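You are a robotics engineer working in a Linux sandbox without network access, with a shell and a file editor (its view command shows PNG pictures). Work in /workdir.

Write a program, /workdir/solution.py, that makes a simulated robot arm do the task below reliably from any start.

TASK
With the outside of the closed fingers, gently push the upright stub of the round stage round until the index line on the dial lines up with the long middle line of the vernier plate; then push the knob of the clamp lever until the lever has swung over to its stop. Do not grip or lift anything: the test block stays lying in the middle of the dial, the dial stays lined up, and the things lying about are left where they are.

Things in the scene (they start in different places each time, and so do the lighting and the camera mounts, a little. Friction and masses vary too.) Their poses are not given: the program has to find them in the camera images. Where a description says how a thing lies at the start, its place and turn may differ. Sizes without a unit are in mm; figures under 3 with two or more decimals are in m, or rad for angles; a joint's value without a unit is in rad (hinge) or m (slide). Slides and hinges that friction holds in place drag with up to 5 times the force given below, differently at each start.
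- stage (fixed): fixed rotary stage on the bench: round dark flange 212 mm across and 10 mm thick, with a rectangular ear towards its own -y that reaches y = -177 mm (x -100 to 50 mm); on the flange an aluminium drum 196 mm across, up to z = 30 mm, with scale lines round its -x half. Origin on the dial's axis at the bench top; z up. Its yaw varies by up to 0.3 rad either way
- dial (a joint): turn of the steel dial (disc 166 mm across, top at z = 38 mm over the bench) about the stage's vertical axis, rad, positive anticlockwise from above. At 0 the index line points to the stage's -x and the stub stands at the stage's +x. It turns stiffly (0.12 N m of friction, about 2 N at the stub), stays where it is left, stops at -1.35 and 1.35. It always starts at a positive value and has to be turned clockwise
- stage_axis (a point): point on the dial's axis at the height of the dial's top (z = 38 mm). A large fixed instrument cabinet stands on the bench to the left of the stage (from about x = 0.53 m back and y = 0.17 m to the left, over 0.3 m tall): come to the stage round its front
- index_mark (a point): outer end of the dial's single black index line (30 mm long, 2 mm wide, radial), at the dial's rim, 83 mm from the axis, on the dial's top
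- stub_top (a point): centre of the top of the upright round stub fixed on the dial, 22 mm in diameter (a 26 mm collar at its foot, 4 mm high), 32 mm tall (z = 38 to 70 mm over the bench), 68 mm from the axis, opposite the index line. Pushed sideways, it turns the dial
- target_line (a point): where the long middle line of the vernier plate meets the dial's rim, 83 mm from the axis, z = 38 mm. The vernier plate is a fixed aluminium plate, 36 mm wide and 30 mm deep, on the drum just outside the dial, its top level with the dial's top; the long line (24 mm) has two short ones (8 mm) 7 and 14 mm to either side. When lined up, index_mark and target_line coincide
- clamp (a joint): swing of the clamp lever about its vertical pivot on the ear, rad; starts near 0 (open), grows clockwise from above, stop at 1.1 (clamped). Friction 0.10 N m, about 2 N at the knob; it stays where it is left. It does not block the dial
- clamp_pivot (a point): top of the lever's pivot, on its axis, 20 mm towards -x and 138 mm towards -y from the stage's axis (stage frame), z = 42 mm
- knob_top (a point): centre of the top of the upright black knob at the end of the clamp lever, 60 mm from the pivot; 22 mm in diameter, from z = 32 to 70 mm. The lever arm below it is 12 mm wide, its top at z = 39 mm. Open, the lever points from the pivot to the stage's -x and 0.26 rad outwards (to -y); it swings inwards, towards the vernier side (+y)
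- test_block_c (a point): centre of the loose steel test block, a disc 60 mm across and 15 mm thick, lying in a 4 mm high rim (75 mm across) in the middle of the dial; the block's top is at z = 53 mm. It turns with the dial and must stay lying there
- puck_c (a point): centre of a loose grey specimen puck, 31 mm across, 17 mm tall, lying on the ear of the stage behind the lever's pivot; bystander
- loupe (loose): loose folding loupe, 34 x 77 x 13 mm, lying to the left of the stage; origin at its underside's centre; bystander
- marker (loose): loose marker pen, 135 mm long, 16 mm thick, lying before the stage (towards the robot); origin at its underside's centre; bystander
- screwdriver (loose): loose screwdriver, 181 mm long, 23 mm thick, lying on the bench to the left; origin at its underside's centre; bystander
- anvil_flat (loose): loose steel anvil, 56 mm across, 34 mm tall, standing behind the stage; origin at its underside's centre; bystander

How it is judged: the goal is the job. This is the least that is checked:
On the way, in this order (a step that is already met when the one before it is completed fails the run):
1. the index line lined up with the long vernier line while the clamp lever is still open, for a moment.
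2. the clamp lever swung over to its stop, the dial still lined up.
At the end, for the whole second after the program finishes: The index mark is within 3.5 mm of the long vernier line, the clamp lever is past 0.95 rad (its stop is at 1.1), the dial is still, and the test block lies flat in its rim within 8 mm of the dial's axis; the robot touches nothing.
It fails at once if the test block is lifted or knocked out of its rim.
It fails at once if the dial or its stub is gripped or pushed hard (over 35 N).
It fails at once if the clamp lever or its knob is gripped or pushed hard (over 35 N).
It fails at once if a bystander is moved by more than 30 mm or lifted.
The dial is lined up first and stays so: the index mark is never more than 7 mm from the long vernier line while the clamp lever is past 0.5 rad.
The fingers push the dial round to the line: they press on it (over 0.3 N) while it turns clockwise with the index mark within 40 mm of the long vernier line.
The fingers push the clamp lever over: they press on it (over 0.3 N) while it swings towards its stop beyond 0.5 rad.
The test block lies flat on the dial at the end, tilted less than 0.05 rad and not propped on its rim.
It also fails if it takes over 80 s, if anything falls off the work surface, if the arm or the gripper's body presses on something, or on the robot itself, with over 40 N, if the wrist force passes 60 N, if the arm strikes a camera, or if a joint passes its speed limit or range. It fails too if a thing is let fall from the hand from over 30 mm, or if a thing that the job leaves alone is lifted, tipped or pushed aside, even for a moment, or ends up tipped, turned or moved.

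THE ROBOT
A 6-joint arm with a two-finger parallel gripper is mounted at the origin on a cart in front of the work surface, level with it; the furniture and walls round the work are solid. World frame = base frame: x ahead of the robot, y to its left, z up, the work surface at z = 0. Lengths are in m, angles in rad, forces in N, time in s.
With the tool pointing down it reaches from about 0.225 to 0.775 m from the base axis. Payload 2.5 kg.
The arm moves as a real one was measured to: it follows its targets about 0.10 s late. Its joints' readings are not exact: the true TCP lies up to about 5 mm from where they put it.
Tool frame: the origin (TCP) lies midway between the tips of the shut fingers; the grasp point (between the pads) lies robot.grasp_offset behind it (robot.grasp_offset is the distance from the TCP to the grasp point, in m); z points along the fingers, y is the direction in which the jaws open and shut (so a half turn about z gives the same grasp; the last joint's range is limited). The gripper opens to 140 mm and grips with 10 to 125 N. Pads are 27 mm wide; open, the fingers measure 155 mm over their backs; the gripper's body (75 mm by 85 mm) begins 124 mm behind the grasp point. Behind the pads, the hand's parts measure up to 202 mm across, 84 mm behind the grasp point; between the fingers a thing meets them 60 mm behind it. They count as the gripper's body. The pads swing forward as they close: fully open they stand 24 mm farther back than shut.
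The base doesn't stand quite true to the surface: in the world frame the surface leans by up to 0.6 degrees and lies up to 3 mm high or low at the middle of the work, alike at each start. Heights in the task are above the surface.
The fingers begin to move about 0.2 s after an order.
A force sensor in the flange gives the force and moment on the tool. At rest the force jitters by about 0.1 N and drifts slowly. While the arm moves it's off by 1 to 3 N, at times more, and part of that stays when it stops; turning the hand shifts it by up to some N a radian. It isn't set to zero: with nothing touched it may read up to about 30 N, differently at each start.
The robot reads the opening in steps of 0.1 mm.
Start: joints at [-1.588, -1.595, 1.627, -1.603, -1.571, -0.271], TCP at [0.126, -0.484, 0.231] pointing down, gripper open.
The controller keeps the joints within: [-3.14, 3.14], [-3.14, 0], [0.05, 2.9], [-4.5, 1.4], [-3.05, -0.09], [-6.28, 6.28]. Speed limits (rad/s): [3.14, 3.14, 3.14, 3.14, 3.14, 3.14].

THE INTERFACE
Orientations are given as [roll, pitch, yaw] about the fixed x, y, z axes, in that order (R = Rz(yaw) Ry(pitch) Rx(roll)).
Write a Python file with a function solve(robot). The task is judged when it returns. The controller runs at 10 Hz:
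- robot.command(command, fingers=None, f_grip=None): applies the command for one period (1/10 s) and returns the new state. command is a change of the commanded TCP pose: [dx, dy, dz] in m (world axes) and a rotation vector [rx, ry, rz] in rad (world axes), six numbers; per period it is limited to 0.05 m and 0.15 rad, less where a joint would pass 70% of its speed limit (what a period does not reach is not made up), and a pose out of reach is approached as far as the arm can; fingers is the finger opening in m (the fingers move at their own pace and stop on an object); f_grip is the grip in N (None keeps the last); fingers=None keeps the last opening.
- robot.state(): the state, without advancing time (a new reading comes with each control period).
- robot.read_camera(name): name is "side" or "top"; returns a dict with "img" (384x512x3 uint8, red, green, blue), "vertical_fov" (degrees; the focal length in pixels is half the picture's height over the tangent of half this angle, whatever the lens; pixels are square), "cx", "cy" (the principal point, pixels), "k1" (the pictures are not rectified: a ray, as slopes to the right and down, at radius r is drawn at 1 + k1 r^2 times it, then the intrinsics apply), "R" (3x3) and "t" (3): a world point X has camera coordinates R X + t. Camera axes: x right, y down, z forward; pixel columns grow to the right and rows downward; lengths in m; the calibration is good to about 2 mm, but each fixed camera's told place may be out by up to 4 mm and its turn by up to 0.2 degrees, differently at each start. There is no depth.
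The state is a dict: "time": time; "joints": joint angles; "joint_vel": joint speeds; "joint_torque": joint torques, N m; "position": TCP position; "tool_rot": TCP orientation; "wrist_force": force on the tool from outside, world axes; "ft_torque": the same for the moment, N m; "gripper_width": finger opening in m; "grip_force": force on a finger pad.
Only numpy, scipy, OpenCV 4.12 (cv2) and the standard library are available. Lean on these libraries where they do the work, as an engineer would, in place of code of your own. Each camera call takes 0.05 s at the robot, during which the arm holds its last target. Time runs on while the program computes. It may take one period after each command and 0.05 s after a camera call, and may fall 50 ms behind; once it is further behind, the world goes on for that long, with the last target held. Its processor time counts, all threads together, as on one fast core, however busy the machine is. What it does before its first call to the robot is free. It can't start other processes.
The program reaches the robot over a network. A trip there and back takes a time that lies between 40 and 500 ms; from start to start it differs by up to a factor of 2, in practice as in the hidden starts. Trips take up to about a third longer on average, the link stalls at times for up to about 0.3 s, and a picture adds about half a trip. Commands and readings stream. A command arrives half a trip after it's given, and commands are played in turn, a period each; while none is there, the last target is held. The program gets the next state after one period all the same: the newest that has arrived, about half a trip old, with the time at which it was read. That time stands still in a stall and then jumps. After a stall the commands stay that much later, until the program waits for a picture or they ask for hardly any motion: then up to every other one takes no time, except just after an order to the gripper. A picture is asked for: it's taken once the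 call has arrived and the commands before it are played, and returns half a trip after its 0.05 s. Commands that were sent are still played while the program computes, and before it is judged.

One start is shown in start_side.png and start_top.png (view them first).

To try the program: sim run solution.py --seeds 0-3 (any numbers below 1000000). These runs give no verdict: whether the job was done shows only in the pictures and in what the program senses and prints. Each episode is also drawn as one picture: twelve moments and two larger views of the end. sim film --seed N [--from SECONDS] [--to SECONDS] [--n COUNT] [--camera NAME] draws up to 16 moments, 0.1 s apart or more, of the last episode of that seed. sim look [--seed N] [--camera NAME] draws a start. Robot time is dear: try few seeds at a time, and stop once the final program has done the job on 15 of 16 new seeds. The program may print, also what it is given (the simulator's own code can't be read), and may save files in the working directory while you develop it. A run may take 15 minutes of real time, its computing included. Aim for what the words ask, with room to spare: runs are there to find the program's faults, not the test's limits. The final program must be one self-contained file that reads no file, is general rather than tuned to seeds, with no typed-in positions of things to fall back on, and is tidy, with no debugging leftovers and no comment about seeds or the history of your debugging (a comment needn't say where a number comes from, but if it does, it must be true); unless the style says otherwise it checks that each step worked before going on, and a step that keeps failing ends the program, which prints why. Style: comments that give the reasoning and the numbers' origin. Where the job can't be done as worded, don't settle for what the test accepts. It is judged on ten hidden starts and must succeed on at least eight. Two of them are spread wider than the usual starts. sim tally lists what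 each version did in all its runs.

View /workdir/start_side.png

View /workdir/start_top.png

```bash
cd /workdir; ls -la; sim --help; sim run --help; sim look --help; sim film --help; nproc; python -c "import cv2,scipy,numpy;print(cv2.__version__,scipy.__version__,numpy.__version__)"
```

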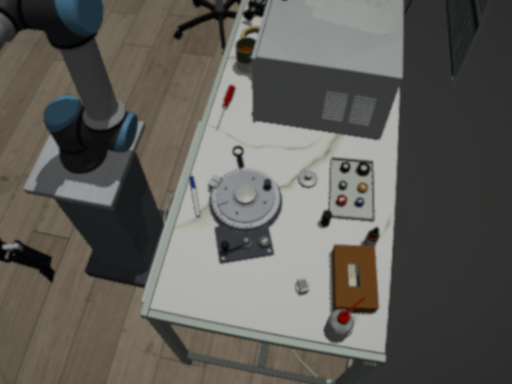

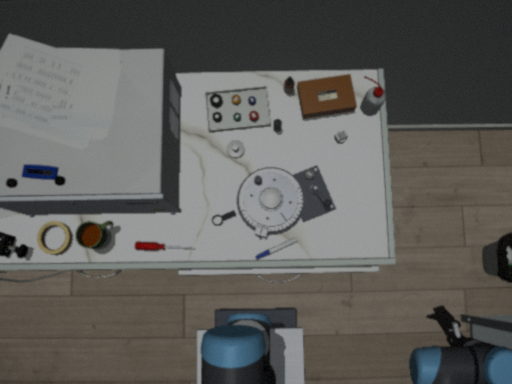

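```text
total 512
drwxr-xr-x  3 agent agent   4096 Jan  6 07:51 .
drwxr-xr-x 23 root  root    4096 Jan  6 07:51 ..
drwxr-xr-x  2 agent agent   4096 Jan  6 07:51 pics
-rw-r--r--  1 agent agent 231605 Jan  1  1970 start_side.png
-rw-r--r--  1 agent agent 277891 Jan  1  1970 start_top.png
usage: sim [-h] {run,look,film,tally} ...

positional arguments:
  {run,look,film,tally}

options:
  -h, --help            show this help message and exit
usage: sim run [-h] [--seeds SEEDS] [--film] program

positional arguments:
  program

options:
  -h, --help     show this help message and exit
  --seeds SEEDS
  --film
usage: sim look [-h] [--seed SEED] [--camera CAMERA]

options:
  -h, --help       show this help message and exit
  --seed SEED
  --camera CAMERA
usage: sim film [-h] [--seed SEED] [--from START] [--to STOP] [--n N]
                [--camera CAMERA]

options:
  -h, --help       show this help message and exit
  --seed SEED
  --from START
  --to STOP
  --n N
  --camera CAMERA
4
4.12.0 1.16.1 2.3.5
```

```bash
cd /workdir; python -c "
import cv2,numpy as np
a=cv2.imread('start_top.png')[150:270,220:350];b=cv2.imread('start_side.png')[150:270,180:310]
cv2.imwrite('z.png',np.hstack([cv2.resize(x,None,fx=7,fy=7,interpolation=cv2.INTER_CUBIC) for x in (a,b)]))"; ls pics; sim look --seed 1; sim look --seed 2 --camera top; ls pics; sim tally
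```

View /workdir/z.png

```text
picture: /workdir/pics/look_1.png
picture: /workdir/pics/look_2.png
look_1.png
look_2.png
no runs yet
```

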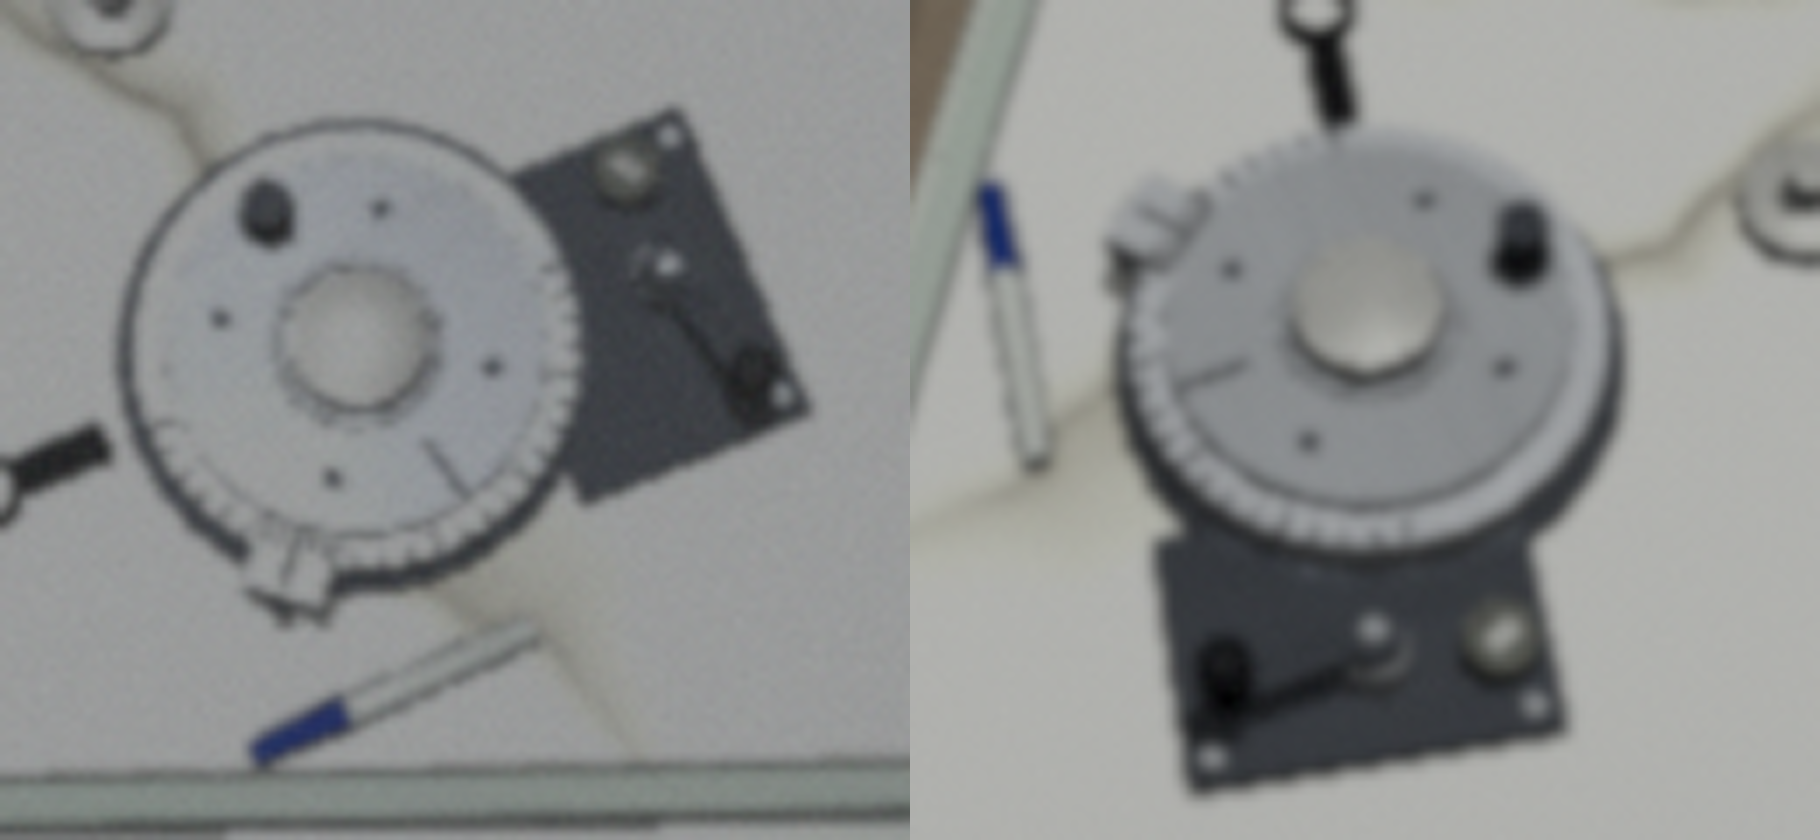

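```bash
cd /workdir; mkdir -p data; cat > cap.py <<'E'
import pickle, numpy as np, os, time
def solve(robot):
    out={'state':robot.state(),'go':robot.grasp_offset}
    for n in ('top','side'):
        out[n]=[robot.read_camera(n) for _ in range(3)]
        print(n, robot.state()['time'], {k:v for k,v in out[n][0].items() if k!='img'})
    print(out['state'],out['go'])
    k=len(os.listdir('/workdir/data'))
    pickle.dump(out,open('/workdir/data/c%d.pkl'%int(time.time()*1000),'wb'))
E
time sim run cap.py --seeds 0-7; ls data pics
```

View /workdir/pics/look_1.png

```text
seed 0: ran (2.45 s)
  peaks (forces smoothed over 0.04 s; joint_speed as a share of its limit): {'wrist_N': 0.02, 'joint_speed': 0.0}
  printed:
    top 0.5583 {'vertical_fov': 41.83181783598813, 'cx': 265.8109901634595, 'cy': 189.39460185603406, 'k1': -0.06941457518422099, 'R': array([[ 4.02946634e-03, -9.99990519e-01,  1.65084237e-03],
           [-9.85673765e-01, -4.25012728e-03, -1.68609506e-01],
           [ 1.68614924e-01, -9.47785689e-04, -9.85681546e-01]]), 't': array([-0.03005623,  0.56256644,  1.45864821])}
    side 1.1 {'vertical_fov': 44.03727752393833, 'cx': 254.88271463248384, 'cy': 179.25983454837277, 'k1': -0.15644990219562907, 'R': array([[ 0.97716661,  0.2119552 , -0.01484601],
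           [ 0.17332318, -0.83557779, -0.52131452],
           [-0.12290032,  0.50683799, -0.85323547]]), 't': array([-0.51445771, -0.10247727,  1.46047902])}
    {'time': 0.0, 'joints': array([-1.588332, -1.594512,  1.627248, -1.603488, -1.5708  , -0.271368]), 'joint_vel': array([ 0.00091068, -0.00033763, -0.00113821, -0.00100101, -0.00106197,
           -0.00032881]), 'joint_torque': array([ 7.04750457e-02, -2.26155781e+01, -2.37300514e+01, -2.66351170e+00,
            5.29346748e-03,  3.25502811e-03]), 'position': array([ 0.1255317 , -0.4839721 ,  0.23117984]), 'tool_rot': array([-3.14158431e+00,  4.36892618e-05, -1.31696400e+00]), 'wrist_force': array([ 3.305453  ,  5.95259781, -9.94505389]), 'ft_torque': array([ 0.2080841 , -0.0171487 ,  0.05945886]), 'grip_force': 0.0, 'gripper_width': 0.14005599999999999} 0.0188
seed 1: ran (2.52 s)
  peaks (forces smoothed over 0.04 s; joint_speed as a share of its limit): {'wrist_N': 0.02, 'joint_speed': 0.0}
  printed:
    top 0.5583 {'vertical_fov': 41.83181783598813, 'cx': 265.8109901634595, 'cy': 189.39460185603406, 'k1': -0.06941457518422099, 'R': array([[-0.01916935, -0.99981045,  0.00340657],
           [-0.98895978,  0.01846035, -0.14702982],
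           [ 0.14693906, -0.00618743, -0.98912619]]), 't': array([-0.0369703 ,  0.53310241,  1.46720281])}
    side 1.1667 {'vertical_fov': 44.03727752393833, 'cx': 254.88271463248384, 'cy': 179.25983454837277, 'k1': -0.15644990219562907, 'R': array([[ 0.96850635,  0.24883254, -0.00882114],
           [ 0.21067746, -0.83785198, -0.50360607],
           [-0.13270438,  0.48588726, -0.86388837]]), 't': array([-0.5072355 , -0.13906553,  1.48455494])}
    {'time': 0.0, 'joints': array([-1.588296, -1.594488,  1.6272  , -1.603524, -1.570788, -0.271284]), 'joint_vel': array([-0.00015375,  0.00041272, -0.00091119, -0.00042445,  0.0019    ,
            0.00101426]), 'joint_torque': array([ 7.22457754e-02, -2.26262857e+01, -2.37260099e+01, -2.66229905e+00,
            1.43167118e-02,  7.59283154e-03]), 'position': array([ 0.1255527 , -0.48399878,  0.23119548]), 'tool_rot': array([-3.14158883e+00, -1.73313191e-05, -1.31701200e+00]), 'wrist_force': array([ 0.77579699, -5.96032399, -2.57217076]), 'ft_torque': array([ 0.01856895, -0.00182474,  0.01842761]), 'grip_force': 0.0, 'gripper_width': 0.14005599999999999} 0.0188
seed 2: ran (2.47 s)
  peaks (forces smoothed over 0.04 s; joint_speed as a share of its limit): {'wrist_N': 0.02, 'joint_speed': 0.0}
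  printed:
    top 0.525 {'vertical_fov': 41.83181783598813, 'cx': 265.8109901634595, 'cy': 189.39460185603406, 'k1': -0.06941457518422099, 'R': array([[-0.02877951, -0.99955698, -0.00758793],
           [-0.98603887,  0.02963418, -0.16385713],
           [ 0.1640094 ,  0.00276627, -0.9864549 ]]), 't': array([-0.02397534,  0.54774307,  1.48700858])}
    side 1.1167 {'vertical_fov': 44.03727752393833, 'cx': 254.88271463248384, 'cy': 179.25983454837277, 'k1': -0.15644990219562907, 'R': array([[ 0.97694408,  0.21324526, -0.01033091],
           [ 0.17507407, -0.82788545, -0.53287404],
           [-0.12218568,  0.51877947, -0.84613151]]), 't': array([-0.5399112 , -0.07987617,  1.47830215])}
    {'time': 0.0, 'joints': array([-1.588248, -1.594488,  1.627224, -1.603488, -1.570824, -0.27126 ]), 'joint_vel': array([-0.0003457 , -0.00054832,  0.00138207,  0.00019498,  0.00115416,
           -0.00146063]), 'joint_torque': array([ 7.05043797e-02, -2.26334834e+01, -2.37303705e+01, -2.66367448e+00,
            6.03439689e-03, -5.89312345e-03]), 'position': array([ 0.12556392, -0.4839716 ,  0.23118008]), 'tool_rot': array([ 3.14157787e+00,  5.01208564e-05, -1.31698800e+00]), 'wrist_force': array([-0.25072064, -2.03649076, -8.61056598]), 'ft_torque': array([ 0.03638356, -0.13158846,  0.03082419]), 'grip_force': 0.0, 'gripper_width': 0.14005599999999999} 0.0188
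seed 3: ran (2.15 s)
  peaks (forces smoothed over 0.04 s; joint_speed as a share of its limit): {'wrist_N': 0.02, 'joint_speed': 0.0}
  printed:
    top 0.3917 {'vertical_fov': 41.83181783598813, 'cx': 265.8109901634595, 'cy': 189.39460185603406, 'k1': -0.06941457518422099, 'R': array([[-0.01245513, -0.9999065 , -0.00564479],
           [-0.98810991,  0.01317296, -0.1531838 ],
           [ 0.15324384,  0.00366975, -0.98818159]]), 't': array([-0.03222119,  0.54558307,  1.48589391])}
    side 0.8167 {'vertical_fov': 44.03727752393833, 'cx': 254.88271463248384, 'cy': 179.25983454837277, 'k1': -0.15644990219562907, 'R': array([[ 0.97447443,  0.2242243 ,  0.01109313],
           [ 0.19678973, -0.8293754 , -0.52288646],
           [-0.10804348,  0.5117225 , -0.85233016]]), 't': array([-0.53338893, -0.1088791 ,  1.46671757])}
    {'time': 0.0, 'joints': array([-1.588284, -1.594488,  1.6272  , -1.6035  , -1.570752, -0.271296]), 'joint_vel': array([-5.99186525e-04,  9.10448969e-04,  5.71687926e-04,  5.01385338e-04,
           -8.25952085e-05, -1.09915726e-03]), 'joint_torque': array([ 6.36700837e-02, -2.26455764e+01, -2.37322101e+01, -2.65451353e+00,
            9.88763379e-03, -1.18218601e-03]), 'position': array([ 0.12557103, -0.48398924,  0.23119308]), 'tool_rot': array([-3.14154772e+00, -3.85646859e-06, -1.31698800e+00]), 'wrist_force': array([2.89647136, 0.18283184, 0.65035297]), 'ft_torque': array([-0.00728779, -0.03641204,  0.02745281]), 'grip_force': 0.0, 'gripper_width': 0.14005599999999999} 0.0188
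seed 4: ran (2.33 s)
  peaks (forces smoothed over 0.04 s; joint_speed as a share of its limit): {'wrist_N': 0.02, 'joint_speed': 0.0}
  printed:
    top 0.4667 {'vertical_fov': 41.83181783598813, 'cx': 265.8109901634595, 'cy': 189.39460185603406, 'k1': -0.06941457518422099, 'R': array([[-0.03125026, -0.99950893,  0.00230535],
           [-0.98496385,  0.03040324, -0.17006427],
           [ 0.16991066, -0.00758524, -0.98543028]]), 't': array([-0.03295762,  0.56890746,  1.45154372])}
    side 1.0 {'vertical_fov': 44.03727752393833, 'cx': 254.88271463248384, 'cy': 179.25983454837277, 'k1': -0.15644990219562907, 'R': array([[ 0.97082481,  0.23962654,  0.00884948],
           [ 0.21061718, -0.83449194, -0.50917934],
           [-0.11462806,  0.49618779, -0.86061495]]), 't': array([-0.5266992 , -0.12569481,  1.47320648])}
    {'time': 0.0, 'joints': array([-1.588284, -1.594488,  1.627212, -1.603476, -1.570788, -0.271308]), 'joint_vel': array([-2.72612153e-05,  5.05869859e-04, -3.45828191e-05, -1.04745701e-03,
           -4.88956466e-04,  3.73375873e-05]), 'joint_torque': array([ 6.90803370e-02, -2.26398190e+01, -2.37322466e+01, -2.66043633e+00,
           -1.26815956e-03, -4.47957301e-03]), 'position': array([ 0.12555887, -0.48397649,  0.23118478]), 'tool_rot': array([-3.14157275e+00,  4.04738604e-05, -1.31697600e+00]), 'wrist_force': array([-7.42921799, -0.79827846, -2.14553568]), 'ft_torque': array([-0.03887054,  0.20606586,  0.06646354]), 'grip_force': 0.0, 'gripper_width': 0.14005599999999999} 0.0188
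seed 5: ran (2.53 s)
  peaks (forces smoothed over 0.04 s; joint_speed as a share of its limit): {'wrist_N': 0.02, 'joint_speed': 0.0}
  printed:
    top 0.65 {'vertical_fov': 41.83181783598813, 'cx': 265.8109901634595, 'cy': 189.39460185603406, 'k1': -0.06941457518422099, 'R': array([[-1.83055073e-02, -9.99832419e-01, -2.07789808e-04],
           [-9.84482795e-01,  1.80607532e-02, -1.74549235e-01],
           [ 1.74523737e-01, -2.99064681e-03, -9.84648425e-01]]), 't': array([-0.03312229,  0.55455302,  1.48269827])}
    side 1.1917 {'vertical_fov': 44.03727752393833, 'cx': 254.88271463248384, 'cy': 179.25983454837277, 'k1': -0.15644990219562907, 'R': array([[ 0.97025093,  0.24173891, -0.01324535],
           [ 0.19684425, -0.81954617, -0.53814164],
           [-0.14094495,  0.51952515, -0.84275034]]), 't': array([-0.51762878, -0.09316361,  1.4828812 ])}
    {'time': 0.0, 'joints': array([-1.588284, -1.594512,  1.627212, -1.603548, -1.570776, -0.271344]), 'joint_vel': array([ 0.00055923,  0.00176587, -0.00034719, -0.00173422,  0.00069588,
           -0.00035301]), 'joint_torque': array([ 6.98880278e-02, -2.26547848e+01, -2.37404254e+01, -2.65667276e+00,
           -3.45975206e-03,  3.79037510e-03]), 'position': array([ 0.12556259, -0.48399968,  0.23120354]), 'tool_rot': array([-3.14158692e+00, -5.52306818e-05, -1.31694000e+00]), 'wrist_force': array([ 1.19555161, -6.94082884, -1.41738287]), 'ft_torque': array([-0.47737665, -0.03857455, -0.21978637]), 'grip_force': 0.0, 'gripper_width': 0.14005599999999999} 0.0188
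seed 6: ran (2.25 s)
  peaks (forces smoothed over 0.04 s; joint_speed as a share of its limit): {'wrist_N': 0.02, 'joint_speed': 0.0}
  printed:
    top 0.4333 {'vertical_fov': 41.83181783598813, 'cx': 265.8109901634595, 'cy': 189.39460185603406, 'k1': -0.06941457518422099, 'R': array([[ 0.02284614, -0.99973713, -0.00192816],
           [-0.98669726, -0.02223756, -0.16104037],
           [ 0.16095516,  0.00558166, -0.98694594]]), 't': array([-0.06165005,  0.54062649,  1.488644  ])}
    side 0.9167 {'vertical_fov': 44.03727752393833, 'cx': 254.88271463248384, 'cy': 179.25983454837277, 'k1': -0.15644990219562907, 'R': array([[ 9.75861617e-01,  2.18388216e-01,  8.31394623e-04],
           [ 1.85828353e-01, -8.28356879e-01, -5.28481508e-01],
           [-1.14725442e-01,  5.15879316e-01, -8.48944406e-01]]), 't': array([-0.52966332, -0.09205517,  1.47937779])}
    {'time': 0.0, 'joints': array([-1.588332, -1.594524,  1.627212, -1.603512, -1.570836, -0.27126 ]), 'joint_vel': array([-0.00069115,  0.00146847,  0.00051663, -0.00116899, -0.00027164,
            0.00015217]), 'joint_torque': array([ 6.65412051e-02, -2.26406808e+01, -2.37309107e+01, -2.65278418e+00,
            1.38491322e-02,  3.64011000e-03]), 'position': array([ 0.12551896, -0.48399215,  0.23120572]), 'tool_rot': array([ 3.14154702e+00, -1.60310483e-05, -1.31707200e+00]), 'wrist_force': array([-2.94188659,  8.04852519,  0.86283718]), 'ft_torque': array([ 0.25123681,  0.11116627, -0.21908022]), 'grip_force': 0.0, 'gripper_width': 0.14005599999999999} 0.0188
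seed 7: ran (2.25 s)
  peaks (forces smoothed over 0.04 s; joint_speed as a share of its limit): {'wrist_N': 0.02, 'joint_speed': 0.0}
  printed:
    top 0.4417 {'vertical_fov': 41.83181783598813, 'cx': 265.8109901634595, 'cy': 189.39460185603406, 'k1': -0.06941457518422099, 'R': array([[-0.01639007, -0.99964426,  0.0210411 ],
           [-0.98813942,  0.0129808 , -0.15300973],
           [ 0.15268216, -0.02329938, -0.98800066]]), 't': array([-0.05471384,  0.54286708,  1.45925495])}
    side 0.9167 {'vertical_fov': 44.03727752393833, 'cx': 254.88271463248384, 'cy': 179.25983454837277, 'k1': -0.15644990219562907, 'R': array([[ 0.97084202,  0.23956637,  0.0085868 ],
           [ 0.20646419, -0.81742017, -0.53777021],
           [-0.12181264,  0.52386278, -0.84304772]]), 't': array([-0.51532772, -0.11383208,  1.46478115])}
    {'time': 0.0, 'joints': array([-1.58832 , -1.594488,  1.6272  , -1.60356 , -1.570788, -0.271332]), 'joint_vel': array([-0.00047283,  0.00019952,  0.00048457, -0.00022176,  0.00149782,
           -0.00121855]), 'joint_torque': array([ 6.88683094e-02, -2.26314745e+01, -2.37375292e+01, -2.64499689e+00,
           -2.22375122e-04, -1.13669410e-02]), 'position': array([ 0.12554087, -0.48401417,  0.23119908]), 'tool_rot': array([ 3.14158683e+00, -5.20144337e-05, -1.31698800e+00]), 'wrist_force': array([ 1.71657812, -5.62876961,  0.57564544]), 'ft_torque': array([-0.12842432, -0.04732759, -0.05289677]), 'grip_force': 0.0, 'gripper_width': 0.14005599999999999} 0.0188
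8 run
data:
c1799222034104.pkl
c1799222034303.pkl
c1799222038167.pkl
c1799222038477.pkl
c1799222052454.pkl
c1799222052980.pkl
c1799222058312.pkl
c1799222059166.pkl

pics:
look_1.png
look_2.png

real	0m45.729s
user	0m0.040s
sys	0m0.018s
```

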